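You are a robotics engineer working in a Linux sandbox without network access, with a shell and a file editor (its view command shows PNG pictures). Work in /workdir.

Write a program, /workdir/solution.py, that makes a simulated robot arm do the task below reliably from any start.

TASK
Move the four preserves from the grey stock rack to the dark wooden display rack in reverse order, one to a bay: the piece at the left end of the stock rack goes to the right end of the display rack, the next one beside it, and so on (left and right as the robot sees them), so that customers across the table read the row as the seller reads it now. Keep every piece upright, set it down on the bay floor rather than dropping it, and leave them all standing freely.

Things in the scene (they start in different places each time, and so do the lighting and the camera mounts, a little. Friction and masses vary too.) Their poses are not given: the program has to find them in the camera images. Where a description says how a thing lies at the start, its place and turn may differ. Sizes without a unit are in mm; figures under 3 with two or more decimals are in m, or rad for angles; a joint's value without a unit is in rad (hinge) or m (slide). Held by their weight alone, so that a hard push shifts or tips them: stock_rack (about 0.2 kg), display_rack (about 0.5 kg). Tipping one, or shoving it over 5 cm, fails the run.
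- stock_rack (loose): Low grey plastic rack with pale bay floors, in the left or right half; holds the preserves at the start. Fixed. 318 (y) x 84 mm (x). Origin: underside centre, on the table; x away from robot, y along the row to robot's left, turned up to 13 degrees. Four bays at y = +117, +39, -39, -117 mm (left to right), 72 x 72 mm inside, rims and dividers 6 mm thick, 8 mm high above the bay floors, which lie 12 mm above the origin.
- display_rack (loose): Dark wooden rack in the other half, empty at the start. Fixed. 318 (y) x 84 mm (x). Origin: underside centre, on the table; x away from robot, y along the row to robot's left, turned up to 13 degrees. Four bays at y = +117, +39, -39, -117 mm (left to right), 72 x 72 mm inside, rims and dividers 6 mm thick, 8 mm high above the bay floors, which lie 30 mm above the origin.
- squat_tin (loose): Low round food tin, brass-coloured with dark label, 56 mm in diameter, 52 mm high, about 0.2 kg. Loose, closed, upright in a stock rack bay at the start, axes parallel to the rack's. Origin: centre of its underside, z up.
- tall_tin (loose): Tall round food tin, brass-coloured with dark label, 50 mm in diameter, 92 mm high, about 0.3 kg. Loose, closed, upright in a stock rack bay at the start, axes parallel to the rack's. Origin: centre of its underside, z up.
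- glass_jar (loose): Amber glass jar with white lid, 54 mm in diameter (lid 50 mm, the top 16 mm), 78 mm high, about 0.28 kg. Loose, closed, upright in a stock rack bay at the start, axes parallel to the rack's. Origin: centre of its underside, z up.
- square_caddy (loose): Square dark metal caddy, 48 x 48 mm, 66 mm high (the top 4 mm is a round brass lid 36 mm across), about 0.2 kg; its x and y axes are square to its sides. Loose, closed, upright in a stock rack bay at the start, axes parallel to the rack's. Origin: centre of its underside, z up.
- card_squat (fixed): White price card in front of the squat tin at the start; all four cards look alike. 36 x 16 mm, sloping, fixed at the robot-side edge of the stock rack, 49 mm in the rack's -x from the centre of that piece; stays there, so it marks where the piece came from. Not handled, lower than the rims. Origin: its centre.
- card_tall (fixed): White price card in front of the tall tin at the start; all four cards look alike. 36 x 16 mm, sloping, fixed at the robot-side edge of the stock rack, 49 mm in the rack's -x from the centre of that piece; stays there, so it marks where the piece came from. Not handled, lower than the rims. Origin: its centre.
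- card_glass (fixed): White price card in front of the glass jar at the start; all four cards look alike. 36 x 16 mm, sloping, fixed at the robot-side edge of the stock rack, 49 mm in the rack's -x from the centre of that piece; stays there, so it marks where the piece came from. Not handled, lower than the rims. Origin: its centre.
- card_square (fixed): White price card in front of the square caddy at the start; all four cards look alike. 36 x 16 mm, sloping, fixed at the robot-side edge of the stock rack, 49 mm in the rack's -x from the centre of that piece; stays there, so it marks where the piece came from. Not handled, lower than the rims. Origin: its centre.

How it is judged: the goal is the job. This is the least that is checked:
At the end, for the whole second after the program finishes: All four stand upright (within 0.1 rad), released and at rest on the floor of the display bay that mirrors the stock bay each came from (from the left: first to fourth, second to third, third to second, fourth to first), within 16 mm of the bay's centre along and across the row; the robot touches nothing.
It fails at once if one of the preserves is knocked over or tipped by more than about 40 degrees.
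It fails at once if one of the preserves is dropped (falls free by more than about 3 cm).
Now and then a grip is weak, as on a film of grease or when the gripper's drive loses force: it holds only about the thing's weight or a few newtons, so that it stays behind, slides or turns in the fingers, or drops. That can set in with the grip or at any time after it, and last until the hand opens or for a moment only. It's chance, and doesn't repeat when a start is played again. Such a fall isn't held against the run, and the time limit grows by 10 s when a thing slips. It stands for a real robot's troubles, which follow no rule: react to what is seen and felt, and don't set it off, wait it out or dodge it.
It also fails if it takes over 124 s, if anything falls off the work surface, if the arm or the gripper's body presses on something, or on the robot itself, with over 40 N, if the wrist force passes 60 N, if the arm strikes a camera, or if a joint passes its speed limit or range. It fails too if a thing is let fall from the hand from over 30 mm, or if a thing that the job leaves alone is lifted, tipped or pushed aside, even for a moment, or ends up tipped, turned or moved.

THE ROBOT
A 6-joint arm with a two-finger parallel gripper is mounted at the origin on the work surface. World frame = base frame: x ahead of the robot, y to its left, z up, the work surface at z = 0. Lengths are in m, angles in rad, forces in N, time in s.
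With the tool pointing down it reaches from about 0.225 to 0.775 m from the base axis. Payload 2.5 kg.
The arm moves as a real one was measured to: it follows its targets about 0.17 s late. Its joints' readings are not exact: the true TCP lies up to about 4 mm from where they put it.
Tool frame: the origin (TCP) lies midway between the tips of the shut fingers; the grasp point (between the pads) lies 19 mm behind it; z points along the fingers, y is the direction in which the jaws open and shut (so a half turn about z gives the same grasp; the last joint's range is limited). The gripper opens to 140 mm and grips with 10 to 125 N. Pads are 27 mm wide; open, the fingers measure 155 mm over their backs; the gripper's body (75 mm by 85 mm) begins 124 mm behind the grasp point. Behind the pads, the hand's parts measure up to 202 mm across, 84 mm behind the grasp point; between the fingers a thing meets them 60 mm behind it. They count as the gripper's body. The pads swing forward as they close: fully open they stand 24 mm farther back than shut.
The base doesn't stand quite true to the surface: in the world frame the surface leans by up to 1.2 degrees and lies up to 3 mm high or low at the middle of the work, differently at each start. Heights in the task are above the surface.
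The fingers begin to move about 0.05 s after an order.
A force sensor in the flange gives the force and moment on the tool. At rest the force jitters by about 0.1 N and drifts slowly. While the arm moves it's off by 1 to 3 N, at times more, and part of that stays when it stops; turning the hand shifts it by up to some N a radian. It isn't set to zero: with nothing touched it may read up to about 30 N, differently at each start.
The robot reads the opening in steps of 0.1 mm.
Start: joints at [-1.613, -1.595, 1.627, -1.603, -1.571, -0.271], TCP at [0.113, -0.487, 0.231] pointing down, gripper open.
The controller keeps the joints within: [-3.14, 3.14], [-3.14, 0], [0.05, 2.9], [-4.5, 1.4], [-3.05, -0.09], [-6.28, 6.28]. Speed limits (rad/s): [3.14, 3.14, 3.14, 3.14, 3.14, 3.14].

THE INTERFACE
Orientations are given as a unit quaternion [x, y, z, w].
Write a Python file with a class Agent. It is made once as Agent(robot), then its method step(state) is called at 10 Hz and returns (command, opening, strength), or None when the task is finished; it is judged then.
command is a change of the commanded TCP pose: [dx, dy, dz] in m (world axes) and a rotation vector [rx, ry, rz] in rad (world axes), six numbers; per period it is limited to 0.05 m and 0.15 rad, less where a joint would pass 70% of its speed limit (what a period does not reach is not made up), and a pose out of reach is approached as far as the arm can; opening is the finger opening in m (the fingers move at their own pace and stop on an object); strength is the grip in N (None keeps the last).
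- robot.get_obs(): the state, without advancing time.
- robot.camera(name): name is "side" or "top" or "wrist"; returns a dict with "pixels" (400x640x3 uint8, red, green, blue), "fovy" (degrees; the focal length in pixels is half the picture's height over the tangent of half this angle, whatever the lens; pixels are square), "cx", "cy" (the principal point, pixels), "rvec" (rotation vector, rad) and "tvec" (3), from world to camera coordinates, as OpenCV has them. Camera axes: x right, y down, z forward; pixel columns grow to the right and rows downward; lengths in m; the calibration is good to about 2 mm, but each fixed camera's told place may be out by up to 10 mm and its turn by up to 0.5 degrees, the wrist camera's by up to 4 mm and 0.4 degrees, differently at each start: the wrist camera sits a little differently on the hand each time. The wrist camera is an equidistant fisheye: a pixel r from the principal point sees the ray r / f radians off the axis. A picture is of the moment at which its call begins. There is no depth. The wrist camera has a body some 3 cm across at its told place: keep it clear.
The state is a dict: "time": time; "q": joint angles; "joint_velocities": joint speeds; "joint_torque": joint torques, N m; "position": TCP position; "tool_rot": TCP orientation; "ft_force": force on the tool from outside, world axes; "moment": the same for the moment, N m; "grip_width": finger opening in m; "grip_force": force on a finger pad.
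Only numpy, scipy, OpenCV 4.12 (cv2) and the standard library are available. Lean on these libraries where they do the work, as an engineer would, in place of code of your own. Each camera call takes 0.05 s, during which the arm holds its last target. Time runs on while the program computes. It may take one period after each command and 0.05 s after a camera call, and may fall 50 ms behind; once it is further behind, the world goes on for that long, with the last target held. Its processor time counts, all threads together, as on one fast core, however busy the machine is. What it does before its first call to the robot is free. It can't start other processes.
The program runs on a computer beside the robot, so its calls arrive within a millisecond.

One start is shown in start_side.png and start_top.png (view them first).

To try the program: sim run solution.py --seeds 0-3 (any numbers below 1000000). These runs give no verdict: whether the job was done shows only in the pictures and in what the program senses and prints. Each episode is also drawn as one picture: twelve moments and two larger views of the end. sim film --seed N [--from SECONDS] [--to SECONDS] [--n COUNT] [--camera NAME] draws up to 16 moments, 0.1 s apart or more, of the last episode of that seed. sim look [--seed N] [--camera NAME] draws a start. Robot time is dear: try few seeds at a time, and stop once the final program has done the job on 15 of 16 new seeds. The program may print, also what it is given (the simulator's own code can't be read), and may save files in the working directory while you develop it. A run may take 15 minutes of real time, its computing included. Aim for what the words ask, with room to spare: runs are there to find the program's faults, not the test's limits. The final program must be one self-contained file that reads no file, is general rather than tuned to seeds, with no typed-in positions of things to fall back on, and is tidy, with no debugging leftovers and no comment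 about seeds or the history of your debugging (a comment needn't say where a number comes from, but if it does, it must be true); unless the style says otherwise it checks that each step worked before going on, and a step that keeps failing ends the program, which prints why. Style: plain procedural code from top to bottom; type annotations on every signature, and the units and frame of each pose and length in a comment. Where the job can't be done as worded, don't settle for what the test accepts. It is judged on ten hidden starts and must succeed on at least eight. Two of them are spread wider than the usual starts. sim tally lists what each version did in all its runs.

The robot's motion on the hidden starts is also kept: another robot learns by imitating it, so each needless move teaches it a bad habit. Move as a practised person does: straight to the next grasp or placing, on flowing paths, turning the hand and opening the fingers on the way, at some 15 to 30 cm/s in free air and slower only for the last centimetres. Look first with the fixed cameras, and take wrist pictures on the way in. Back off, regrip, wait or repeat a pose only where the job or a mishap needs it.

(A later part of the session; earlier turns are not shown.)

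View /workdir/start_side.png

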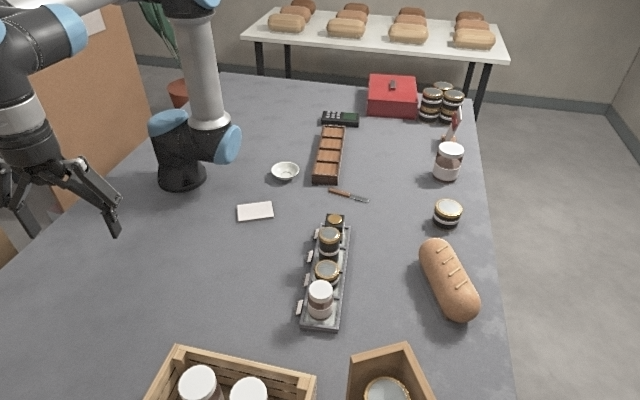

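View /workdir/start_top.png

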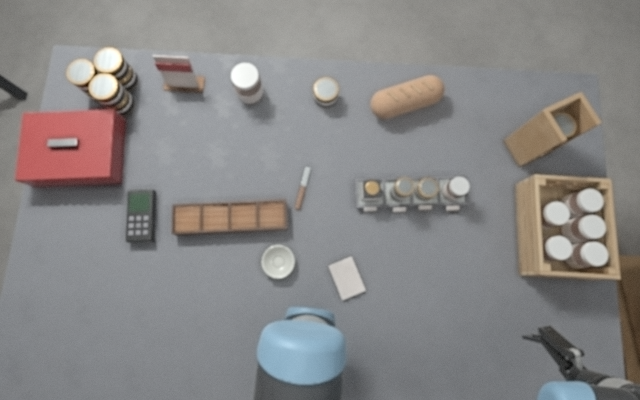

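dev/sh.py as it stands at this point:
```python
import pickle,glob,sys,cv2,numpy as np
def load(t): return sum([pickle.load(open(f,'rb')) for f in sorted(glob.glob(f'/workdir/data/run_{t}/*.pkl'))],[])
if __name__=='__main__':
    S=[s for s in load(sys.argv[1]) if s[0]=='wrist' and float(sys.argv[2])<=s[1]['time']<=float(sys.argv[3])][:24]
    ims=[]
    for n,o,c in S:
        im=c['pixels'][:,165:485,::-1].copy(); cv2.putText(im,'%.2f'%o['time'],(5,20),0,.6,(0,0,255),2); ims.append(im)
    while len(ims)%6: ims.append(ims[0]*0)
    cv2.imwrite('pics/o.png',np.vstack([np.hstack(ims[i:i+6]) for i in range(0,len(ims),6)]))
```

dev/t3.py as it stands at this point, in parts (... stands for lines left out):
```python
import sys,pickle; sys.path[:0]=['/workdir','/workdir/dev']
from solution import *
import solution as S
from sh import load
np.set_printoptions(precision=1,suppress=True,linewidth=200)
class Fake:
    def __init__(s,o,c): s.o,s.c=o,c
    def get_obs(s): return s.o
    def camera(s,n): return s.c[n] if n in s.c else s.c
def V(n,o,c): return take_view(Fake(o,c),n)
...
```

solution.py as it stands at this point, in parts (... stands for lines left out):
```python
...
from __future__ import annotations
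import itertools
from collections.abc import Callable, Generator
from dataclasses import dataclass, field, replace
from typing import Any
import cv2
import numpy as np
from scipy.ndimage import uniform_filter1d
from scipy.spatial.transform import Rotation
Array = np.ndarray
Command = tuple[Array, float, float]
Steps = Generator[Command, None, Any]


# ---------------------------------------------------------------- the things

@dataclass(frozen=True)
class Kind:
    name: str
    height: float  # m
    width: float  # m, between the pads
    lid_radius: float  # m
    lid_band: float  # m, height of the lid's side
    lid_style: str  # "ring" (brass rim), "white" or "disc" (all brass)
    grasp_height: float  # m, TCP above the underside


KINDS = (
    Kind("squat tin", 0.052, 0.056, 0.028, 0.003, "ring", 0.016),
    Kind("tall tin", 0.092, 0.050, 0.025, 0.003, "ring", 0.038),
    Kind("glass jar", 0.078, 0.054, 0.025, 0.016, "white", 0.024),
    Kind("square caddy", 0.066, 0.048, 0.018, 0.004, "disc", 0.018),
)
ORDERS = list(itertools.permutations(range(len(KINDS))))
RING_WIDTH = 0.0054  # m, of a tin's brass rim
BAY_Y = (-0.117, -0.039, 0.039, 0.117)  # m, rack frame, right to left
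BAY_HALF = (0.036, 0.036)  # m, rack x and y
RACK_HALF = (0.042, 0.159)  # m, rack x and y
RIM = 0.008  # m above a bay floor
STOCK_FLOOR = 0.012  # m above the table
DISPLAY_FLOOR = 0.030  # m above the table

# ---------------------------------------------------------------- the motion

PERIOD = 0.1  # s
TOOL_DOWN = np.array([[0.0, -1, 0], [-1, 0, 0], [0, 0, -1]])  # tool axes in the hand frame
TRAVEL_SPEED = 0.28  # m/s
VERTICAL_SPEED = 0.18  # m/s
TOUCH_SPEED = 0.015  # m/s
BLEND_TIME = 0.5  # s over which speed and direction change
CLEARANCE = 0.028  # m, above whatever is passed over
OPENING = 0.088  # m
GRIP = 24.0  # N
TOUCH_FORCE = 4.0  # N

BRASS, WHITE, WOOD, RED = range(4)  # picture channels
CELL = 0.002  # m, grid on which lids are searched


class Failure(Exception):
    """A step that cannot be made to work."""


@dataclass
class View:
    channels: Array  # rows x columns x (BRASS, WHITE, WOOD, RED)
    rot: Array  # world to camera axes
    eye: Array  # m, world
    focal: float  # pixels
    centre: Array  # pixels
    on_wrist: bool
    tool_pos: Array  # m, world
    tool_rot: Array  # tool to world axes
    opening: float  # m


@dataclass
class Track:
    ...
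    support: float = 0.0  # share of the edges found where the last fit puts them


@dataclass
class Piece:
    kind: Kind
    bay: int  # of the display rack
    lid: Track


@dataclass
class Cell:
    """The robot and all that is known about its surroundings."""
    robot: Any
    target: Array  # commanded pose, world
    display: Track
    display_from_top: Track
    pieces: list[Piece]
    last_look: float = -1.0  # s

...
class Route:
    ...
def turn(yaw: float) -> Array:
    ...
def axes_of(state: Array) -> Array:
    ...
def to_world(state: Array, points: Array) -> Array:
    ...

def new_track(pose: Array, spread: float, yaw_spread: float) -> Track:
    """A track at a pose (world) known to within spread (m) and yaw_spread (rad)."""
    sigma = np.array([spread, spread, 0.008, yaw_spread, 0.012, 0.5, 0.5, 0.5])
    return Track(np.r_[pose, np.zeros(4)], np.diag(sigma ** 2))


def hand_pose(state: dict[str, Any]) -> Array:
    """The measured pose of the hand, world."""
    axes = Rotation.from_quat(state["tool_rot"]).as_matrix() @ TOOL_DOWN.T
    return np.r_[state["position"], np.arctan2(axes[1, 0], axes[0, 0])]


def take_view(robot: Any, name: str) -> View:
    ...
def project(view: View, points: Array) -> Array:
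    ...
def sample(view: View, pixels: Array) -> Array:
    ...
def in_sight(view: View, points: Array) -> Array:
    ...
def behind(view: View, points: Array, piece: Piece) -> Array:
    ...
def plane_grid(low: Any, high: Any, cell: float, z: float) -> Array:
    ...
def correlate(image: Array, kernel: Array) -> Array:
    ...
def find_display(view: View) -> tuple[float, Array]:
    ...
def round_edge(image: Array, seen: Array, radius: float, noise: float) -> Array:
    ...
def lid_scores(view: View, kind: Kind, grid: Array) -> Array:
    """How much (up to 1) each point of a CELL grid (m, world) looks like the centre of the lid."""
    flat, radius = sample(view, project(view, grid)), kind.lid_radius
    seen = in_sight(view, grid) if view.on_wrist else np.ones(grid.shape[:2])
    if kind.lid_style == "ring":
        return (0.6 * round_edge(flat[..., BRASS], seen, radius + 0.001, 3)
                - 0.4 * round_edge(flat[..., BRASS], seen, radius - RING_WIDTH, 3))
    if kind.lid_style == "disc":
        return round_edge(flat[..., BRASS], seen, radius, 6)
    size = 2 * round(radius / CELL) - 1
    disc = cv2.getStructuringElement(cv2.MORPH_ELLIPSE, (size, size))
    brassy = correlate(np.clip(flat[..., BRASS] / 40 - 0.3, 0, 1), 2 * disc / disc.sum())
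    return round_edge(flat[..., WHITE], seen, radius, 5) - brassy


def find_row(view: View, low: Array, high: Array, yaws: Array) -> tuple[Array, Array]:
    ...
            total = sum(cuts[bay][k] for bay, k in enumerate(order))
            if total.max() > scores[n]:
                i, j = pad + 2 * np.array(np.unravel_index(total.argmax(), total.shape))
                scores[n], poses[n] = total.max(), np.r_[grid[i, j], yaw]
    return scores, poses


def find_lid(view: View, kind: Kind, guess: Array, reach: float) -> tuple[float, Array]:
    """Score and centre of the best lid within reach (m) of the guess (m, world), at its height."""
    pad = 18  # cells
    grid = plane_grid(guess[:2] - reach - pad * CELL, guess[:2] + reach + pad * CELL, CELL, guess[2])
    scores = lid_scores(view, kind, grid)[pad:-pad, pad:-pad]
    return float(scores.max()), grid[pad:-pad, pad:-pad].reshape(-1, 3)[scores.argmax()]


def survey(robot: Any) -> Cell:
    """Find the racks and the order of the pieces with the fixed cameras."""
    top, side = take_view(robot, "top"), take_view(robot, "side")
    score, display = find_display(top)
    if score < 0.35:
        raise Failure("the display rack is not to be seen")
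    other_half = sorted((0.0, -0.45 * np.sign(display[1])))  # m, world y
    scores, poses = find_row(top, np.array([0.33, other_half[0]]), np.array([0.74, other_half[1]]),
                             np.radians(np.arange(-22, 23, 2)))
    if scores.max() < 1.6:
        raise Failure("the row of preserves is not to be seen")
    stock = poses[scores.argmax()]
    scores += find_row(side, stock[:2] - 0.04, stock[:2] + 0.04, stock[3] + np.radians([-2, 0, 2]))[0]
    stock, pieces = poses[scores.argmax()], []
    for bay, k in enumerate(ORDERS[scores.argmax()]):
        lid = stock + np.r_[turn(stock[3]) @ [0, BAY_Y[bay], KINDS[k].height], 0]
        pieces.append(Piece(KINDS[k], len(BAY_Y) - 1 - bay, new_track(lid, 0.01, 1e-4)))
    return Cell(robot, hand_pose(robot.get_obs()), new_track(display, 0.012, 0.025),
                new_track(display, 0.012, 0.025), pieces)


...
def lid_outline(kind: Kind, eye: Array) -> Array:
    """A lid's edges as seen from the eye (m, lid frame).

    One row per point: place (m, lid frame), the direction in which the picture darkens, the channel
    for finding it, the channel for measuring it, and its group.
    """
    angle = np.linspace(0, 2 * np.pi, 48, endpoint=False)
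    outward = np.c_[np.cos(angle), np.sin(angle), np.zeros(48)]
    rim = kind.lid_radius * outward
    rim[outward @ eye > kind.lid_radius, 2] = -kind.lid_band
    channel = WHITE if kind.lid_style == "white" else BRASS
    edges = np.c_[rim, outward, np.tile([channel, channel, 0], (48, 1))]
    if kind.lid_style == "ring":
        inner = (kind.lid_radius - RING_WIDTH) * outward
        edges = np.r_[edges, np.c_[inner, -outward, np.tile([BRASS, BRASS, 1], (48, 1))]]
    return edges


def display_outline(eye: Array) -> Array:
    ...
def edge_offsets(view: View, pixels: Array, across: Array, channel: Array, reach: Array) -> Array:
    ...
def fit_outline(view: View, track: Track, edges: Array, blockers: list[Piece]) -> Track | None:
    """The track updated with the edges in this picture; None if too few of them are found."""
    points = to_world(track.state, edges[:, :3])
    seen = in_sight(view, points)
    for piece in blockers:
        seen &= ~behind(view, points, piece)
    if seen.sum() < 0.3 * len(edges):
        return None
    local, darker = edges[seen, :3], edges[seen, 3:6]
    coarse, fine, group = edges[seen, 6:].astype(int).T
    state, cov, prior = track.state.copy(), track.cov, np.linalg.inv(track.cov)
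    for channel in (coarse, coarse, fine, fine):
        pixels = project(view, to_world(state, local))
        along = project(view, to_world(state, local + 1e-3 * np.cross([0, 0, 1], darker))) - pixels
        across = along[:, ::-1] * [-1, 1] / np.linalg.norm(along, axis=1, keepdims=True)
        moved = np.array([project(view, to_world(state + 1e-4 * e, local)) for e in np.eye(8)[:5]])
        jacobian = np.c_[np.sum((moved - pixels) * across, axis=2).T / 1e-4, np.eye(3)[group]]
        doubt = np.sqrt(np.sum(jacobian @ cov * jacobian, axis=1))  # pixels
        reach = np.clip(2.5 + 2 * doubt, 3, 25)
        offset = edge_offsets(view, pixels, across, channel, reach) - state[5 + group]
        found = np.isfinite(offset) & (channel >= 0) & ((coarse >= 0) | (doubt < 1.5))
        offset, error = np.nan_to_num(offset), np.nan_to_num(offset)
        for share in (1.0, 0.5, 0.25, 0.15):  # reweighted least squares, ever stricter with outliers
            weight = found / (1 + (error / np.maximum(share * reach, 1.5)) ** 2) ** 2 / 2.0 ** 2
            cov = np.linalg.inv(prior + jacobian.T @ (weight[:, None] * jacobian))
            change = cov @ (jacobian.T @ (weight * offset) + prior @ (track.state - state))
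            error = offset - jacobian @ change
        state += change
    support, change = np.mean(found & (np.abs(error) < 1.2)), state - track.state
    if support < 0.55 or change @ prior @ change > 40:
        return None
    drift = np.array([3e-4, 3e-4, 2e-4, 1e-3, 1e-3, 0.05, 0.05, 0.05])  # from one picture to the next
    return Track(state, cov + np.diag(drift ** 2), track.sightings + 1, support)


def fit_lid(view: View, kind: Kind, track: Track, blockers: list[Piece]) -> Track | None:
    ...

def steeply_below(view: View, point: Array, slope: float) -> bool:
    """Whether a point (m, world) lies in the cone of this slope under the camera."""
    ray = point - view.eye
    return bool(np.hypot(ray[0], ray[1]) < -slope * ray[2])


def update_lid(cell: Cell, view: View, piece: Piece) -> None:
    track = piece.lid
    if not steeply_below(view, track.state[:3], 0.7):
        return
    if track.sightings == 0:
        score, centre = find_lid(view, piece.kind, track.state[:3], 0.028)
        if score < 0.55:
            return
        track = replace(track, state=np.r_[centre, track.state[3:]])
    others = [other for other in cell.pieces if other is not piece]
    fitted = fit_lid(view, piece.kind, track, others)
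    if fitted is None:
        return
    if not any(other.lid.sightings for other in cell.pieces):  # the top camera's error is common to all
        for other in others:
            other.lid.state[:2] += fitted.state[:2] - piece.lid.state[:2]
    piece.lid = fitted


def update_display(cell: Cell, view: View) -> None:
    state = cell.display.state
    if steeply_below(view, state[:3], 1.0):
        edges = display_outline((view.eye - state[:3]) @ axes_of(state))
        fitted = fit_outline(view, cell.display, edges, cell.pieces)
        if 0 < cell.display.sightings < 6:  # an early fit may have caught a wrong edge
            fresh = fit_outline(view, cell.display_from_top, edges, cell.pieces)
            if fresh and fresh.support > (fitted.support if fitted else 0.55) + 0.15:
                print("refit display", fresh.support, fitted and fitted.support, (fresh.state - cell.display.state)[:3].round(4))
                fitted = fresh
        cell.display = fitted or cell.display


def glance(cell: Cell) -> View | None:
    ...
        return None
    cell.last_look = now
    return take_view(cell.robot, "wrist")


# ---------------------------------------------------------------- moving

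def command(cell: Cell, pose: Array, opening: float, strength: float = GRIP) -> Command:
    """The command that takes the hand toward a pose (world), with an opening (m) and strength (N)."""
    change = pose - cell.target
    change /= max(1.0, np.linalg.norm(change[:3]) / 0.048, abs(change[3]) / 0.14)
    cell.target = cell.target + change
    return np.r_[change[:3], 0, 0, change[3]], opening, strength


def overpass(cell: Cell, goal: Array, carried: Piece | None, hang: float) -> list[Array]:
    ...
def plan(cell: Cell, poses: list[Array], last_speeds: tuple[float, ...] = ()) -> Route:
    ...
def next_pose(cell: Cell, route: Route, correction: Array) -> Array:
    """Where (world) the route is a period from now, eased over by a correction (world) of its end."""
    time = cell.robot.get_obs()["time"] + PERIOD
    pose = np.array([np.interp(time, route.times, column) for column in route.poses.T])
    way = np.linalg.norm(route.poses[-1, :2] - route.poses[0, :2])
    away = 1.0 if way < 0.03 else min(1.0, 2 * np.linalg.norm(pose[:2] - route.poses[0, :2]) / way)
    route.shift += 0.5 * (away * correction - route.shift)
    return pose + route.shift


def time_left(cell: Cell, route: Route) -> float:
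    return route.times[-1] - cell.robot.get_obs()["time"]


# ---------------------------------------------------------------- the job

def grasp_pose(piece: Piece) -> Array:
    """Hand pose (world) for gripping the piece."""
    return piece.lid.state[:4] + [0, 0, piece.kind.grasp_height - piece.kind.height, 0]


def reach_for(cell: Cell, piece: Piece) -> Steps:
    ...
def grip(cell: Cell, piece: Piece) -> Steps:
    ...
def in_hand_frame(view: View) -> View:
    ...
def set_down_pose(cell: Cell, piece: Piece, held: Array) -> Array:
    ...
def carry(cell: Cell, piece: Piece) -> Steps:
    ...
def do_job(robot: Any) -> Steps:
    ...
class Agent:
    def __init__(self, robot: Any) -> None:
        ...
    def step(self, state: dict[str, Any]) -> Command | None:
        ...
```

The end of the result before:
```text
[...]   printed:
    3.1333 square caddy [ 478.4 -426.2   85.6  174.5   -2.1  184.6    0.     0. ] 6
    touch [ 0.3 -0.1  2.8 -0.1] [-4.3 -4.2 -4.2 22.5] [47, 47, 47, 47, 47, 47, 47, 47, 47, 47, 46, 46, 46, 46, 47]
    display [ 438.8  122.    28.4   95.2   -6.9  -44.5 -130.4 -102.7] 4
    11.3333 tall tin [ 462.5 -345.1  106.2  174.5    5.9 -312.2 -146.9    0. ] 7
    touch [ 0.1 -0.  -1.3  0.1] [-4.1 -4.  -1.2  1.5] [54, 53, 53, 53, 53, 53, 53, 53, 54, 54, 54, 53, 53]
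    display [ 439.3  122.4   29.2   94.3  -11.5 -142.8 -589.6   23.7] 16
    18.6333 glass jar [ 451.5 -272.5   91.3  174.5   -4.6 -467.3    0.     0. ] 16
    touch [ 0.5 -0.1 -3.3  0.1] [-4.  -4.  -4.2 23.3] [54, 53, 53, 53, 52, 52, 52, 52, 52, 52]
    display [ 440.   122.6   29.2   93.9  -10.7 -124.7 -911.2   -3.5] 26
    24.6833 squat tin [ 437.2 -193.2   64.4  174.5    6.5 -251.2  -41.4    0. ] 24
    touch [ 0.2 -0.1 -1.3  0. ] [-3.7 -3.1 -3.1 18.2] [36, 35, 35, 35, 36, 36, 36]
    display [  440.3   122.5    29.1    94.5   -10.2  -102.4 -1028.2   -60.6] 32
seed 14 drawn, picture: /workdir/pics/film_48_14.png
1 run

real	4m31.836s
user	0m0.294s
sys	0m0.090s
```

```bash
cd /workdir; cat > dev/slips.py <<'E'
import pickle,sys,numpy as np
def ld(t):
    f=open(f'/workdir/data/log_{t}.pkl','rb'); L=[]
    while True:
        try: L.append(pickle.load(f))
        except EOFError: return L
for t in sys.argv[1:]:
    L=ld(t); seg=[]
    for s,c in L:
        if c is not None and c[1]<0.03: seg.append((s['time'],s['grip_force'],s['grip_width']*1000,s['position'][2]*1000,c[2]))
        elif seg:
            a=np.array(seg[4:]); 
            if len(a) and (np.ptp(a[:-1,1])>2.5 or np.ptp(a[:,2])>0.5): print(t,'t0=%.2f'%seg[0][0],' '.join('%.0f/%.1f'%(x[1],x[2]) for x in seg[2:26]))
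            seg=[]
E
python3 dev/slips.py 1 2 9 10 11 12 13 14;  python3 dev/sh.py 11 9.2 15.5
```

View /workdir/pics/o.png

```text
2 t0=9.53 0/53.1 25/47.4 24/47.4 6/47.9 4/47.9 3/47.9 5/47.7
10 t0=18.40 4/53.2 24/49.4 24/49.4 24/49.3 24/49.2 26/49.1 26/49.1 26/49.1 26/49.1 26/49.1 26/49.1 26/49.1 26/49.1 26/49.1 26/49.1 26/49.1 26/49.1 26/49.1 26/49.1 26/49.1 26/49.1 26/49.1 26/49.1 26/49.1
10 t0=26.60 0/53.1 25/47.4 26/47.4 6/47.9 5/47.9 4/47.9 77/44.5 77/44.5 77/44.5 77/44.5 77/44.5 77/44.5 77/44.5 77/44.5 77/44.5 77/44.5 77/44.5 77/44.5 77/44.5 77/44.5 77/44.5 77/44.5 77/44.5 77/44.5
12 t0=13.03 13/53.4 25/52.9 24/52.9 24/52.9 24/52.9 24/52.9 24/52.9 24/52.9 24/52.9 24/52.9 24/52.9 24/52.9 24/52.9 24/52.9 27/52.7 27/52.7 27/52.7 27/52.7 27/52.7 27/52.7 27/52.7 27/52.7 27/52.7 27/52.7
13 t0=18.15 0/53.2 23/49.3 23/49.3 7/49.7 6/49.7 5/49.7 6/49.4 0/41.1
```

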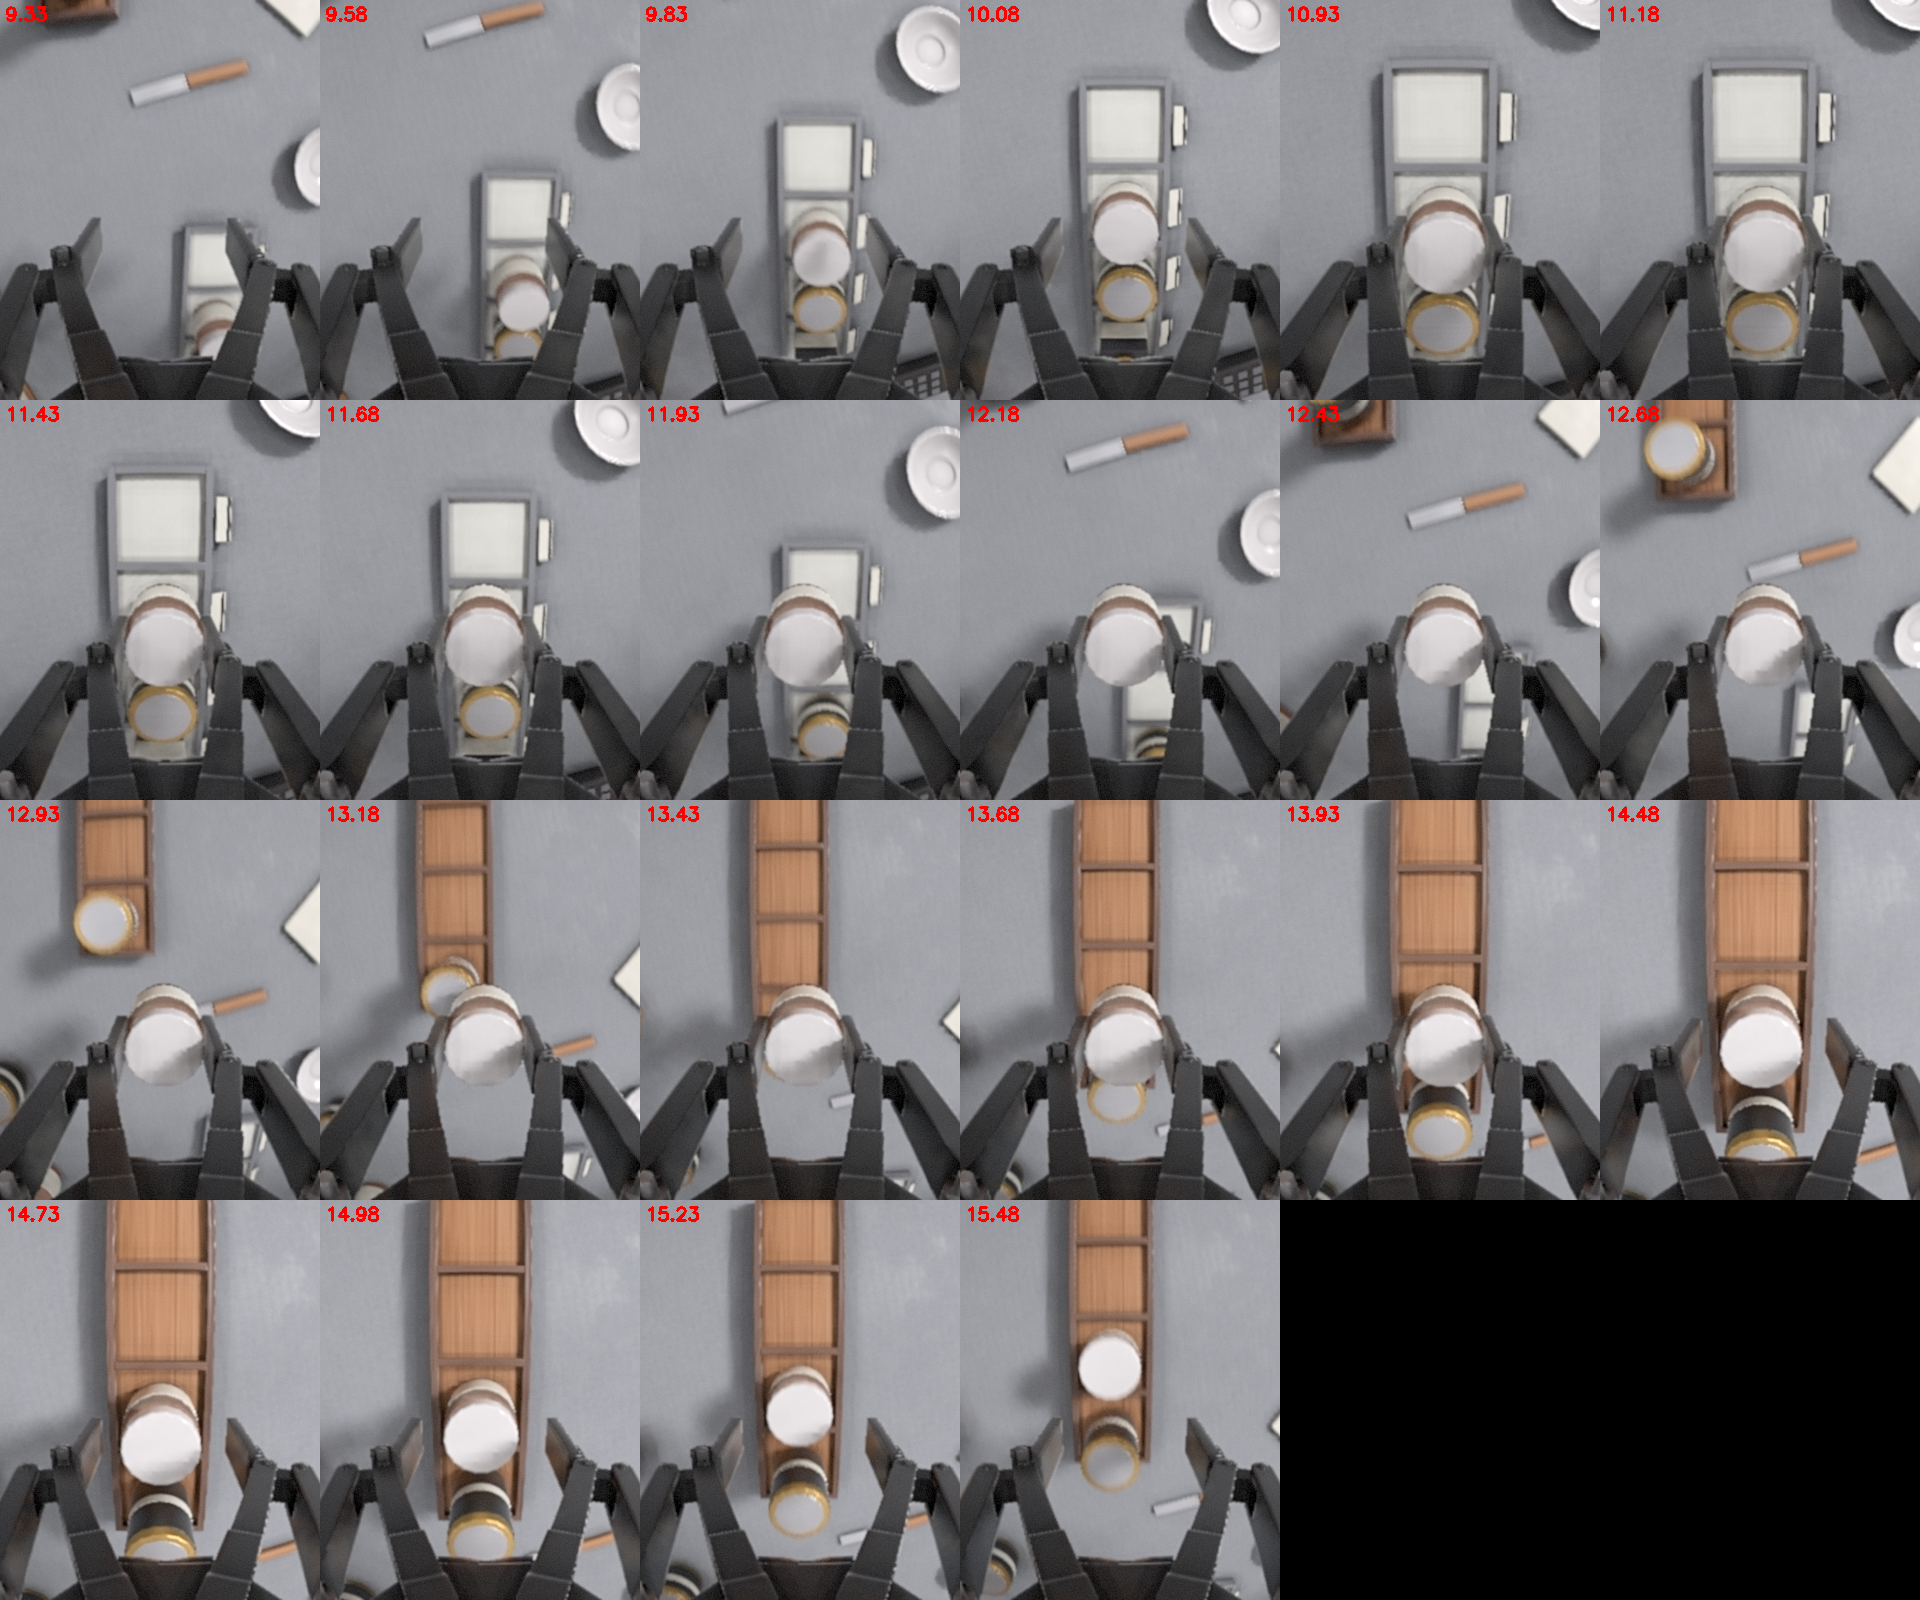

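```bash
cd /workdir; cp solution.py dev/v1.py; python3 - <<'E'
s=open('solution.py').read()
head=s[:s.index('# ---------------------------------------------------------------- the job')]
def rep(a,b):
    global head
    assert a in head,a
    head=head.replace(a,b)
rep('''    grasp_height: float  # m, TCP above the underside
''','''    lid_blur: float  # pixels by which blur moves the lid's edge outward
    grasp_height: float  # m, TCP above the underside
''')
rep('"ring", 0.016','"ring", 0.0, 0.016');rep('"ring", 0.038','"ring", 0.0, 0.038');rep('"white", 0.024','"white", -0.4, 0.024');rep('"disc", 0.018','"disc", 0.35, 0.018')
rep('''    lid: Track


''','''    lid: Track
    in_stock: bool = True  # still where it stood at the start
    stock_floor: Array | None = None  # m, world: the floor under it there, once measured
    attempts: int = 0


''')
rep('''def hand_pose(''','''def lid_track(kind: Kind, pose: Array, spread: float) -> Track:
    """A track for a lid at a pose (world) known to within spread (m)."""
    track = new_track(pose, spread, 1e-4)
    track.state[5] = kind.lid_blur
    track.cov[5, 5] = 0.25 ** 2
    return track


def loosened(track: Track, sigma: list[float]) -> Track:
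    """The track with more doubt about x, y, z (m), yaw and tilt (rad)."""
    return replace(track, cov=track.cov + np.diag(np.r_[sigma, 0, 0, 0] ** 2))


def underside(kind: Kind, lid: Track) -> Array:
    """Centre of a piece's underside (m, in the lid track's frame of reference)."""
    clearly_tilted = abs(lid.state[4]) > 0.05
    return to_world(np.r_[lid.state[:4], lid.state[4] * clearly_tilted], np.array([0, 0, -kind.height]))


def hand_pose(''')
rep("new_track(lid, 0.01, 1e-4)","lid_track(KINDS[k], lid, 0.01)")
rep('''    rim = kind.lid_radius * outward
    rim[outward @ eye > kind.lid_radius, 2] = -kind.lid_band
''','''    rim, facing = kind.lid_radius * outward, outward @ eye > kind.lid_radius
    rim[facing, 2] = -kind.lid_band
''')
rep('''    if kind.lid_style == "ring":
        inner =''','''    if kind.lid_style == "white":  # against the amber glass, colour shows the edge even in shadow
        amber = outward @ eye > kind.lid_radius + 0.01
        edges[amber, 3:] = np.c_[-outward, np.tile([BRASS, BRASS, 1], (48, 1))][amber]
    if kind.lid_style == "ring":
        inner =''')
rep("if support < 0.55 or","if support < 0.5 or")
rep("1e-3, 1e-3, 0.05, 0.05, 0.05])","1e-3, 1e-3, 0.02, 0.05, 0.05])")
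a=head.index('def update_lid'); b=head.index('def update_display')
head=head[:a]+'''def share_stock_floor(cell: Cell, piece: Piece, track: Track) -> Track:
    """The track with its height taken from the nearest place where the stock rack has been measured."""
    floors = [other.stock_floor for other in cell.pieces if other.stock_floor is not None]
    if not (piece.in_stock and floors):
        return track
    distances = [np.linalg.norm(floor[:2] - track.state[:2]) for floor in floors]
    state, cov = track.state.copy(), track.cov.copy()
    state[2] = floors[np.argmin(distances)][2] + piece.kind.height
    cov[2, 2] = 0.001 ** 2 + (0.012 * min(distances)) ** 2
    return Track(state, cov)


def update_lid(cell: Cell, view: View, piece: Piece) -> None:
    """Refine a standing piece's lid, searching for it if it is new or not where it was."""
    kind, old = piece.kind, piece.lid
    others = [other for other in cell.pieces if other is not piece]
    if not (steeply_below(view, old.state[:3], 0.7) and in_sight(view, old.state[None, :3])[0]):
        return
    fitted = fit_lid(view, kind, old, others) if old.sightings else None
    if fitted is None:
        start = loosened(old, [0.01, 0.01, 0, 0, 0]) if old.sightings else share_stock_floor(cell, piece, old)
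        score, centre = find_lid(view, kind, start.state[:3], 0.028)
        if score < (0.8 if old.sightings else 0.55) or any(behind(view, centre[None], o)[0] for o in others):
            return
        fitted = fit_lid(view, kind, replace(start, state=np.r_[centre, start.state[3:]]), others)
    if fitted is None:
        return
    if all(other.stock_floor is None for other in cell.pieces):  # the top camera's error is common to all
        for other in others:
            other.lid.state[:2] += fitted.state[:2] - old.state[:2]
    piece.lid = fitted
    if piece.in_stock:
        piece.stock_floor = underside(kind, fitted)


'''+head[b:]
rep('''    route.shift += 0.5 * (away * correction - route.shift)
''','''    route.shift += 0.5 * (correction * [away, away, 1, away] - route.shift)
''')
a=head.index('def plan('); b=head.index('    stamps = ')
head=head[:a]+'''def plan(cell: Cell, poses: list[Array], vertical_speed: float = VERTICAL_SPEED) -> Route:
    """A smooth timed route from the hand through the poses (world); vertical_speed in m/s."""
    poses = np.array([cell.target, *poses])
    legs = np.diff(poses, axis=0)
    spans = np.hypot(np.hypot(legs[:, 0], legs[:, 1]) / TRAVEL_SPEED, legs[:, 2] / vertical_speed)
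    spans = np.maximum(spans, np.abs(legs[:, 3]) / TURN_SPEED) + 1e-6
'''+head[b:]
rep("TOUCH_SPEED = 0.015  # m/s","TURN_SPEED = 0.9  # rad/s\nTOUCH_SPEED = 0.011  # m/s")
rep("OPENING = 0.088  # m\n","JAW_ROOM = 0.030  # m, opening beyond a piece's width\n")
rep("TOUCH_FORCE = 4.0  # N\n","TOUCH_FORCE = 4.0  # N\nMAX_ATTEMPTS = 6  # for one piece\n")
rep("CLEARANCE = 0.028","CLEARANCE = 0.030")
rep('''def command(cell: Cell, pose: Array, opening: float, strength: float = GRIP) -> Command:
    """The command that takes the hand toward a pose (world), with an opening (m) and strength (N)."""''','''def command(cell: Cell, pose: Array, opening: float) -> Command:
    """The command that takes the hand toward a pose (world) and the fingers toward an opening (m)."""''')
rep("opening, strength\n","opening, GRIP\n")
rep('''@dataclass
class Route:''','''@dataclass
class Load:
    """The piece in the hand."""
    piece: Piece
    lid: Track  # in the hand frame
    lifts: list[float] = field(default_factory=list)  # N, upward force on the tool at each step


@dataclass
class Route:''')
tail='''# ---------------------------------------------------------------- picking up

def grasp_pose(piece: Piece) -> Array:
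    """Hand pose (world) for gripping the piece."""
    top, bottom = piece.lid.state[:3], underside(piece.kind, piece.lid)
    height = piece.kind.grasp_height + (0.0 if piece.in_stock else 0.005)
    return np.r_[bottom + (top - bottom) * height / piece.kind.height, piece.lid.state[3]]


def look_around(cell: Cell, wanted: Piece | None) -> None:
    """Take a wrist picture if something that needs measuring is near the hand, and use it."""
    places = [p.lid.state[:2] for p in cell.pieces if p is wanted or p.lid.sightings < 3]
    if cell.display.sightings < 6:
        places.append(cell.display.state[:2])
    hand = cell.robot.get_obs()["position"]
    if any(np.linalg.norm(place - hand[:2]) < 0.2 for place in places) and (view := glance(cell)):
        update_display(cell, view)
        for piece in cell.pieces:
            update_lid(cell, view, piece)


def reach_for(cell: Cell, piece: Piece) -> Steps:
    """Bring the open fingers round the piece. False if its lid does not come into view."""
    goal, opening = grasp_pose(piece), piece.kind.width + JAW_ROOM
    if piece.lid.sightings:
        headroom = 0.0  # m, to see the lid from above before the fingers reach it
    else:
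        headroom = 0.02 if any(other.lid.sightings for other in cell.pieces) else 0.075
    over = np.linalg.norm(goal[:2] - cell.target[:2]) < 0.008 and abs(goal[3] - cell.target[3]) < 0.05
    route = plan(cell, ([] if over else overpass(cell, goal, None, headroom)) + [goal],
                 VERTICAL_SPEED if piece.in_stock else 0.1)
    while time_left(cell, route) > -PERIOD:
        if time_left(cell, route) > 0.25:
            look_around(cell, piece)
        pose = next_pose(cell, route, grasp_pose(piece) - goal)
        arriving = time_left(cell, route) < 1.0 and pose[2] < piece.lid.state[2]
        if arriving and piece.lid.sightings == 0:
            return False
        yield command(cell, pose, opening)
    return True


def let_go(cell: Cell, piece: Piece, pose: Array) -> Steps:
    """Open the fingers while the hand settles at a pose (world)."""
    opening = piece.kind.width + JAW_ROOM
    for _ in range(8):
        yield command(cell, pose, opening)
        if cell.robot.get_obs()["grip_width"] > piece.kind.width + 0.006:
            return
    raise Failure("the fingers do not open")


def grip(cell: Cell, piece: Piece) -> Steps:
    """Close on the piece. The load, or None (and the fingers open) if they do not meet its width."""
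    for _ in range(7):
        yield command(cell, cell.target, 0.0)
        state = cell.robot.get_obs()
        fits = abs(state["grip_width"] - piece.kind.width) < 0.005
        if fits and state["grip_force"] > 0.6 * GRIP:
            hand, lid = hand_pose(state), piece.lid.state
            held = np.r_[(lid[:3] - hand[:3]) @ turn(hand[3]), 0, lid[4:]]
            sigma = np.array([0.004, 0.0015, 0.001, 1e-4, 0.005, 0.3, 0.3, 0.3])
            return Load(piece, Track(held, np.diag(sigma ** 2)))
    yield from let_go(cell, piece, cell.target)
    return None


# ---------------------------------------------------------------- carrying and setting down

def watch_load(cell: Cell, load: Load) -> None:
    """Measure how the piece sits in the fingers, and whatever else the picture shows."""
    view = glance(cell)
    if view is None:
        return
    axes, kind = view.tool_rot @ TOOL_DOWN.T, load.piece.kind
    close_up = replace(view, rot=view.rot @ axes, eye=(view.eye - view.tool_pos) @ axes,
                       tool_pos=np.zeros(3), tool_rot=TOOL_DOWN)  # hand frame in place of the world
    best = None
    for slide in (0.0, 0.008, -0.008, 0.016, 0.024, 0.032):  # m down between the pads
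        fitted = fit_lid(close_up, kind, replace(load.lid, state=load.lid.state - slide * np.eye(8)[2]), [])
        if fitted and (best is None or fitted.support > best.support + 0.1):
            best = fitted
        if best and best.support > 0.75:
            break
    DBG.append(best and round(best.state[2] * 1000))
    if best:
        load.lid = loosened(best, [0, 0, 0.004, 0, 0.003])
    load.piece.lid.state[:3] = view.tool_pos + axes @ load.lid.state[:3]
    update_display(cell, view)
    for other in cell.pieces:
        if other.in_stock:
            update_lid(cell, view, other)


def feel_push(cell: Cell, load: Load) -> float:
    """How much (N) the upward force on the tool has just grown."""
    load.lifts.append(cell.robot.get_obs()["ft_force"][2])
    return float(load.lifts[-1] - np.median(load.lifts[-8:]))


def is_lost(cell: Cell, load: Load) -> bool:
    return cell.robot.get_obs()["grip_width"] < load.piece.kind.width - 0.012


def bay_floor(cell: Cell, piece: Piece) -> Array:
    """Pose (world) of the middle of the floor of the piece's display bay."""
    return np.r_[to_world(cell.display.state, np.array([0, BAY_Y[piece.bay], 0])), cell.display.state[3]]


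def standing_pose(load: Load, spot: Array) -> Array:
    """Hand pose (world) at which the load stands on a spot (pose, world)."""
    return spot - np.r_[turn(spot[3]) @ underside(load.piece.kind, load.lid), 0]


def carry(cell: Cell, load: Load, origin: Array) -> Steps:
    """Take the load from its origin (pose, world) to just above its bay.

    Returns "arrived", "weak" if the grip gives way while still over the origin, or "lost".
    """
    piece, depth = load.piece, load.lid.state[2]
    goal = standing_pose(load, bay_floor(cell, piece))
    hang = -underside(piece.kind, load.lid)[2]
    route = plan(cell, overpass(cell, goal, piece, hang) + [goal + [0, 0, 0.011, 0]])
    while time_left(cell, route) > PERIOD:
        watch_load(cell, load)
        state, push = cell.robot.get_obs(), feel_push(cell, load)
        if is_lost(cell, load):
            return "lost"
        giving_way = state["grip_force"] < 0.5 * GRIP or depth - load.lid.state[2] > 0.016
        if giving_way and np.linalg.norm(state["position"][:2] - origin[:2]) < 0.02:
            return "weak"
        if push > 2 * TOUCH_FORCE and time_left(cell, route) < 0.5:
            break
        yield command(cell, next_pose(cell, route, standing_pose(load, bay_floor(cell, piece)) - goal), 0.0)
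    return "arrived"


def lower(cell: Cell, load: Load, spot: Array) -> Steps:
    """Lower the load onto a spot (pose, world) until the floor takes it. False if it is lost."""
    deepest = spot[2] + load.piece.kind.grasp_height - 0.009  # m, world z: the tips stay above the rim
    while not is_lost(cell, load):
        state, push = cell.robot.get_obs(), feel_push(cell, load)
        gap = state["position"][2] - standing_pose(load, spot)[2]  # m
        slack = state["grip_force"] < 0.5 * GRIP
        if push > (TOUCH_FORCE if gap < 0.012 else 2 * TOUCH_FORCE) or (slack and gap < 0.003):
            print("  touch %.1f gap %.1f" % (push, gap * 1000), DBG); DBG.clear()
            return True
        if state["position"][2] < deepest:
            print("  DEEPEST", DBG); DBG.clear()
            return True
        if gap > 0.012:
            watch_load(cell, load)
        pose = standing_pose(load, spot)
        speed = np.clip(3 * (cell.target[2] - pose[2] - 0.004), TOUCH_SPEED, 0.08)  # m/s
        pose[2] = cell.target[2] - speed * PERIOD
        yield command(cell, pose, 0.0)
    return False


def release(cell: Cell, load: Load) -> Steps:
    """Stop pressing, open, and note that the piece has yet to be seen standing there."""
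    hand, piece = hand_pose(cell.robot.get_obs()), load.piece
    top = hand[:3] + turn(hand[3]) @ underside(piece.kind, load.lid) + [0, 0, piece.kind.height]
    piece.lid = lid_track(piece.kind, np.r_[top, hand[3]], 0.004)
    piece.lid.cov[2, 2] = 0.002 ** 2
    yield from let_go(cell, piece, np.r_[cell.target[:2], hand[2], cell.target[3]])


# ---------------------------------------------------------------- after a mishap

def finger_room(cell: Cell, piece: Piece, yaw: float) -> float:
    """Least distance (m) from the open fingers, at this yaw (rad, world), to anything known."""
    corners = np.array(list(itertools.product((-0.058, -0.043, 0.043, 0.058), (-0.014, 0.014), (0,))))
    fingers = piece.lid.state[:3] + corners @ turn(yaw).T
    room = min(np.linalg.norm(fingers[:, :2] - other.lid.state[:2], axis=1).min() - 0.03
               for other in cell.pieces if other is not piece)
    if grasp_pose(piece)[2] < cell.display.state[2] + RIM + 0.004:
        over_rack = (fingers - cell.display.state[:3]) @ turn(cell.display.state[3])
        room = min(room, np.max(np.abs(over_rack[:, :2]) - RACK_HALF, axis=1).min())
    return float(room)


def search_for(cell: Cell, piece: Piece) -> Steps:
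    """Look down on where the piece should be, and find it standing somewhere near."""
    kind, others = piece.kind, [other for other in cell.pieces if other is not piece]
    table = cell.display.state[2] - DISPLAY_FLOOR  # m, world z
    guess = piece.lid.state[:2].copy()  # m, world
    for along in (0.1, 0.0, 0.2):  # m, world y from the guess to the TCP; the camera trails the TCP
        route = plan(cell, [np.r_[cell.target[:2], 0.2, cell.target[3]],
                            np.r_[guess + [0, along], 0.2, cell.target[3]]])
        while time_left(cell, route) > -PERIOD:
            yield command(cell, next_pose(cell, route, np.zeros(4)), kind.width + JAW_ROOM)
        view, found = take_view(cell.robot, "wrist"), []
        for other in others:
            update_lid(cell, view, other)
        for floor in (0.0, STOCK_FLOOR, DISPLAY_FLOOR):
            score, centre = find_lid(view, kind, np.r_[guess, table + floor + kind.height], 0.16, others)
            start = loosened(lid_track(kind, np.r_[centre, cell.target[3]], 0.01), [0, 0, 0.005, 0, 0.06])
            if score > 0.55 and (fitted := fit_lid(view, kind, start, others)):
                found.append((score, fitted))
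        print("  SEARCH", [(round(s, 2), round(f.support, 2), (f.state[:5] * 1000).round()) for s, f in found])
        if found:
            piece.lid = max(found, key=lambda entry: entry[0])[1]
            yaws = cell.target[3] + np.radians([0, 15, -15, 30, -30, 45, -45, 60, -60, 75, -75, 90])
            piece.lid.state[3] = max(yaws, key=lambda yaw: min(finger_room(cell, piece, yaw), 0.01))
            return
    raise Failure(f"the {kind.name} is not to be found standing upright")


# ---------------------------------------------------------------- the job

def move_piece(cell: Cell, piece: Piece) -> Steps:
    """One attempt at taking the piece to its bay."""
    if not (yield from reach_for(cell, piece)):
        print(f"The {piece.kind.name} is not where it was expected.")
        yield from search_for(cell, piece)
        return
    print("%.2f" % cell.robot.get_obs()["time"], piece.kind.name, np.round(underside(piece.kind, piece.lid) * 1000, 1), piece.lid.state[4:7].round(2), piece.lid.sightings)
    origin = np.r_[underside(piece.kind, piece.lid), cell.target[3]]  # pose, world
    load = yield from grip(cell, piece)
    if load is None:
        print(f"No firm grip on the {piece.kind.name}.")
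        piece.lid = loosened(piece.lid, [0.004, 0.004, 0, 0, 0])
        return
    was_in_stock, piece.in_stock = piece.in_stock, False
    outcome = yield from carry(cell, load, origin)
    spot = origin if outcome == "weak" else bay_floor(cell, piece)
    if outcome == "lost" or not (yield from lower(cell, load, spot)):
        print(f"The {piece.kind.name} slipped out of the fingers.", cell.robot.get_obs()["time"], DBG); DBG.clear()
        cell.display = loosened(cell.display, [0.003, 0.003, 0, 0.01, 0])
        yield from search_for(cell, piece)
        return
    yield from release(cell, load)
    if outcome == "weak":
        print(f"The grip on the {piece.kind.name} gave way; put it back to grip again.", cell.robot.get_obs()["time"])
        piece.in_stock = was_in_stock
        look_around(cell, piece)


def in_its_bay(cell: Cell, piece: Piece) -> bool:
    floor = bay_floor(cell, piece)
    offset = (underside(piece.kind, piece.lid) - floor[:3]) @ turn(floor[3])  # m, rack frame
    return bool(np.abs(offset[:2]).max() < 0.011 and abs(offset[2]) < 0.02)


def withdraw(cell: Cell, piece: Piece) -> Steps:
    """Lift the fingers clear of the piece, looking at the row."""
    route = plan(cell, [np.r_[cell.target[:2], piece.lid.state[2] + 0.04, cell.target[3]]])
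    while time_left(cell, route) > -PERIOD:
        look_around(cell, piece)
        yield command(cell, next_pose(cell, route, np.zeros(4)), piece.kind.width + JAW_ROOM)


def do_job(robot: Any) -> Steps:
    """Work from the stock rack's right end: the wrist camera then looks across empty bays."""
    cell = survey(robot)
    while waiting := [piece for piece in cell.pieces if not in_its_bay(cell, piece)]:
        piece = waiting[0]
        piece.attempts += 1
        if piece.attempts > MAX_ATTEMPTS:
            raise Failure(f"the {piece.kind.name} is not in its bay after {MAX_ATTEMPTS} attempts")
        yield from move_piece(cell, piece)
        if all(in_its_bay(cell, other) for other in cell.pieces):
            yield from withdraw(cell, piece)
            for unseen in [other for other in cell.pieces if other.lid.sightings == 0]:
                yield from search_for(cell, unseen)
    for p in cell.pieces: print("  final", p.kind.name, ((underside(p.kind, p.lid) - bay_floor(cell, p)[:3]) * 1000).round(1), p.lid.state[4].round(3), p.lid.sightings)
    print("All four preserves stand in their display bays.")

DBG = []

'''
rep('''def find_lid(view: View, kind: Kind, guess: Array, reach: float) -> tuple[float, Array]:
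    """Score and centre of the best lid within reach (m) of the guess (m, world), at its height."""''','''def find_lid(view: View, kind: Kind, guess: Array, reach: float, others: list[Piece]) -> tuple[float, Array]:
    """Score and centre of the best lid at the height of the guess (m, world), within reach (m) of it."""''')
rep('''    scores = lid_scores(view, kind, grid)[pad:-pad, pad:-pad]
    return float(scores.max()), grid[pad:-pad, pad:-pad].reshape(-1, 3)[scores.argmax()]
''','''    scores = lid_scores(view, kind, grid)[pad:-pad, pad:-pad].ravel()
    best = np.argsort(-scores)[:300]
    scores, centres = scores[best], grid[pad:-pad, pad:-pad].reshape(-1, 3)[best]
    for other in others:
        scores[behind(view, centres, other)] = 0
    return float(scores.max()), centres[scores.argmax()]
''')
rep('''0.028)
        if score < (0.8 if old.sightings else 0.55) or any(behind(view, centre[None], o)[0] for o in others):''','''0.028, others)
        if score < (0.8 if old.sightings else 0.55):''')
open('solution.py','w').write(head+tail+s[s.index('class Agent'):])
E
cat > dev/replay.py <<'E'
import sys,pickle; sys.path[:0]=['/workdir','/workdir/dev']
from t3 import *
np.set_printoptions(precision=1,suppress=True,linewidth=220)
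res={k.name:[] for k in KINDS}
for t in sys.argv[1:]:
    shots=load(t)
    class R:
        i=0
        def get_obs(s): return shots[min(s.i,len(shots)-1)][1]
        def camera(s,n): s.i+=1; return shots[s.i-1][2]
    r=R(); cell=survey(r); ld=None; k=0; out=[]; S.glance=lambda c:V(*cur)
    for cur in shots[2:-3]:
        if k>3: break
        o=cur[1]; p=cell.pieces[k]
        if o['grip_width']<0.06 and o['grip_force']>0:
            if ld is None:
                hand,lid=hand_pose(o),p.lid.state
                if p.in_stock: out.append((p.kind.name,underside(p.kind,p.lid)[2]*1000,p.lid.sightings,lid[5:7].round(2).tolist()))
                ld=Load(p,Track(np.r_[(lid[:3]-hand[:3])@turn(hand[3]),0,lid[4:]],np.diag(np.array([0.004, 0.0015, 0.001, 1e-4, 0.005, 0.3, 0.3, 0.3])**2))); p.in_stock=False; start=hand
            watch_load(cell,ld); end=hand_pose(o)
        else:
            if ld:
                print('   ',p.kind.name,S.DBG,round(ld.lid.support,2)); S.DBG.clear(); ld=None
                if np.linalg.norm(end[:2]-start[:2])>.05: p.lid=lid_track(p.kind,bay_floor(cell,p)+[0,0,p.kind.height,0],.004); k+=1
                else: p.lid=lid_track(p.kind,np.r_[p.stock_floor+[0,0,p.kind.height],start[3]],.004)
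            v=V(*cur); update_display(cell,v)
            for q in cell.pieces: update_lid(cell,v,q)
    S.DBG.clear()
    print(t,[(a,round(float(b),1),c,d) for a,b,c,d in out],[q.lid.sightings for q in cell.pieces])
    if len(out)==4:
        z=np.array([o[1] for o in out]); e=z-np.polyval(np.polyfit(range(4),z,1),range(4))
        for o,x in zip(out,e): res[o[0]].append(x)
for k,v in res.items(): print(k,np.mean(v).round(1),np.std(v).round(1))
E
python3 dev/replay.py 0 1 2 3 4 7 8 9 10 11 12 13 14
```

```text
refit display 0.9175257731958762 0.7272727272727273 [ 0.  0. -0.]
    square caddy [47, 47, 47, 47, 47, 47, 47] 1.0
    tall tin [54, 54, 54, 53, 53, 53, 53, 53, 53, 53, 53] 0.91
    glass jar [54, 53, 53, 53, 52, 52, 52, 52, 52, 52, 52, 52, 52, 52] 0.79
0 [('square caddy', 21.2, 5, [0.28, 0.0]), ('tall tin', 20.8, 4, [0.14, -0.01]), ('glass jar', 20.7, 5, [-0.45, 0.25]), ('squat tin', 21.4, 6, [0.19, 0.23])] [17, 12, 7, 6]
    glass jar [51, 51, 51, 51, 51, 51, 51, 51, 51, 51, 51, 51, 51, 51, 50] 0.67
    square caddy [47, 47, 47, 47, 47, 47, 47, 47, 47, 47, 47, 47, 47] 1.0
    squat tin [35, 34, 29, 29, 28, 28, 28, 28, 29, 29, 29] 0.92
1 [('glass jar', 9.8, 4, [-0.32, 0.62]), ('square caddy', 12.6, 12, [0.17, 0.0]), ('squat tin', 12.3, 15, [-0.23, -0.01]), ('tall tin', 12.5, 20, [-0.48, -0.21])] [5, 5, 5, 20]
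    tall tin [48, 49, 49, 48, 49, 49, 49, 49] 0.93
    square caddy [50, 48, 36] 1.0
    square caddy [49, 48, 48, 48, 49, 49, 49, 49, 49, 49, 49] 1.0
    squat tin [37, 36, 36, 35, 35, 35, 35, 35, 35, 35, 35, 35] 0.95
2 [('tall tin', 15.3, 5, [0.27, -0.05]), ('square caddy', 17.9, 6, [0.48, 0.0]), ('squat tin', 16.8, 8, [0.46, -0.28]), ('glass jar', 16.9, 5, [-0.55, 0.61])] [16, 13, 9, 5]
    glass jar [57, 56, 55, 55, 55, 55, 55, 55, 54, 54, 55, 54, 54, 54] 0.73
    tall tin [54, 54, 53, 53, 53, 53, 53, 53, 53, 53, 53] 0.92
    square caddy [47, 47, 47, 47, 47, 47, 47, 47, 47] 1.0
3 [('glass jar', 10.8, 4, [-0.36, 0.09]), ('tall tin', 11.0, 10, [-0.09, -0.19]), ('square caddy', 12.0, 17, [0.34, 0.0]), ('squat tin', 10.8, 23, [-0.35, -0.04])] [5, 5, 5, 23]
    squat tin [35, 35, 35, 35, 34, 34] 0.9
    tall tin [53, 53, 53, 53, 53, 53, 53, 53, 53] 0.91
    glass jar [47, 48, 50, 50, 50, 50, None, None, None, None, 50, 51, 51] 0.56
4 [('squat tin', 11.3, 4, [-0.06, 0.11]), ('tall tin', 12.1, 5, [-0.12, -0.05]), ('glass jar', 10.8, 5, [-0.53, 0.66]), ('square caddy', 12.0, 6, [0.11, 0.0])] [18, 12, 7, 6]
    glass jar [57, 56, 52, 51, 52, 52, 52, 51, 51, 51, 51, 51, 51, 51, None] 0.65
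    squat tin [36, 36, 36, 36, 36, 36, 35, 35, 36, 36, 36, 36, 36] 0.81
    square caddy [47, 47, 47, 47, 47, 47, 47, 47, 47, 47, 47, 47] 1.0
7 [('glass jar', 9.2, 3, [-0.36, 0.03]), ('squat tin', 11.8, 10, [0.05, 0.0]), ('square caddy', 14.0, 13, [0.52, 0.0]), ('tall tin', 14.5, 18, [-0.28, -0.32])] [2, 5, 5, 18]
refit display 1.0 0.5357142857142857 [ 0.  0. -0.]
    square caddy [46, 46, 46, 46, 46, 46, 46, 46, 46] 1.0
    glass jar [47, 48, 48, 48, 48, 48, 48, 48, 48, 48, 49, 49] 0.73
    tall tin [53, 52, 51, 51, 51, 50, 50, 50, 50, 50, 50, 50, 50, 50, 50] 0.88
8 [('square caddy', 16.3, 5, [0.06, 0.0]), ('glass jar', 14.7, 5, [-0.62, 0.62]), ('tall tin', 14.8, 4, [-0.14, 0.02]), ('squat tin', 14.2, 7, [0.04, 0.2])] [18, 12, 6, 7]
    tall tin [54, 53, 53, 52, 52, 51, 51, 51, 51, 50, 50, 50, 50, 50, 50, 50] 0.96
    square caddy [49, 49, 49, 49, 49, 49, 49, 49, 49, 49, 49, 50, 49, 49] 1.0
    glass jar [57, 56, None, None, 56, 55, 55, 55, 54, 54, 54] 0.71
9 [('tall tin', 16.3, 6, [-0.05, 0.21]), ('square caddy', 15.8, 12, [0.19, 0.0]), ('glass jar', 14.5, 10, [-0.52, 0.0]), ('squat tin', 12.8, 24, [-0.06, -0.16])] [5, 5, 5, 24]
refit display 0.8981481481481481 0.7321428571428571 [ 0.  0. -0.]
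refit display 0.7468354430379747 0.5697674418604651 [-0. -0.  0.]
    glass jar [52, 52, 52, 52, 51, 51, 51, 51] 0.79
    squat tin [34, 34, 34, 34, 33, 33, 33, 33, 33, 33, 33, 33] 0.91
    tall tin [53, 53, 43, 42, 42, 42, 42, 41, 42, 42, 41, 42, 41, 41] 0.9
10 [('glass jar', 11.8, 4, [-0.48, 0.47]), ('squat tin', 12.0, 7, [0.25, 0.22]), ('tall tin', 12.3, 5, [0.04, -0.04]), ('square caddy', 13.1, 6, [0.35, 0.0])] [15, 14, 6, 6]
    tall tin [53, 52, 52, 51, 51, 51, 51, 50, 50] 0.89
    glass jar [44, 44, 37, 36, 36, 36, 36, 36, 36, 36, 35, 37, 37] 0.79
    squat tin [38, 37, 37, 37, 36, 36, 36, 36, 36, 36, 36, 36, 36, 36, 36, 36] 0.78
11 [('tall tin', 11.1, 5, [-0.14, 0.38]), ('glass jar', 9.9, 6, [-0.58, 0.71]), ('squat tin', 8.2, 3, [-0.23, 0.17]), ('square caddy', 9.9, 5, [0.15, 0.0])] [17, 12, 6, 5]
    square caddy [47, 47, 47, 47, 47, 47, 47, 47, 47, 47, 47, 47, 47, 47, 47, 47, 47, 47] 1.0
    glass jar [54, 54, 54, 53, 53, 53, 53, 51, 51, 50, 51, 51, 51, 51, 51, 51] 1.0
    tall tin [54, 53, 53, 53, 53, 53, 53, 53, 53, 53, 53, 53, 52] 0.92
12 [('square caddy', 24.7, 4, [0.26, 0.0]), ('glass jar', 21.3, 11, [-0.61, 0.64]), ('tall tin', 19.8, 11, [-0.38, -0.31]), ('squat tin', 19.0, 22, [-0.12, -0.14])] [5, 5, 5, 22]
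    square caddy [46, 46, 46, 46, 46, 46, 46, 47, 47, 47, 47, 48, 48, 48] 1.0
    glass jar [54, 54, 54, 53, None, None, 53, 53, 53, 53, 53, 53, 53] 0.6
    tall tin [53, 51, 32] 0.95
    tall tin [54, 54, 53, 53, 53, 53, 54, 54, 54] 1.0
13 [('square caddy', 14.4, 4, [0.33, 0.0]), ('glass jar', 12.5, 7, [-0.62, 0.19]), ('tall tin', 12.9, 12, [-0.46, -0.35]), ('squat tin', 13.3, 32, [-0.13, -0.09])] [5, 5, 5, 32]
    square caddy [47, 46, 46, 46, 46, 46, 46, 46, 46, 46, 46, 46, 46, 46, 46] 1.0
    tall tin [54, 54, 54, 53, 54, 53, 53, 54, 54, 54, 54, 53, 54] 0.86
    glass jar [54, 54, 53, None, None, 53, 53, 52, 52, 52] 0.58
14 [('square caddy', 19.3, 6, [0.25, 0.0]), ('tall tin', 14.7, 7, [-0.28, -0.09]), ('glass jar', 14.1, 11, [-0.59, 0.26]), ('squat tin', 12.4, 23, [-0.21, -0.05])] [6, 5, 5, 23]
squat tin 0.0 0.5
tall tin -0.3 0.5
glass jar -0.4 0.4
square caddy 0.7 0.4
```

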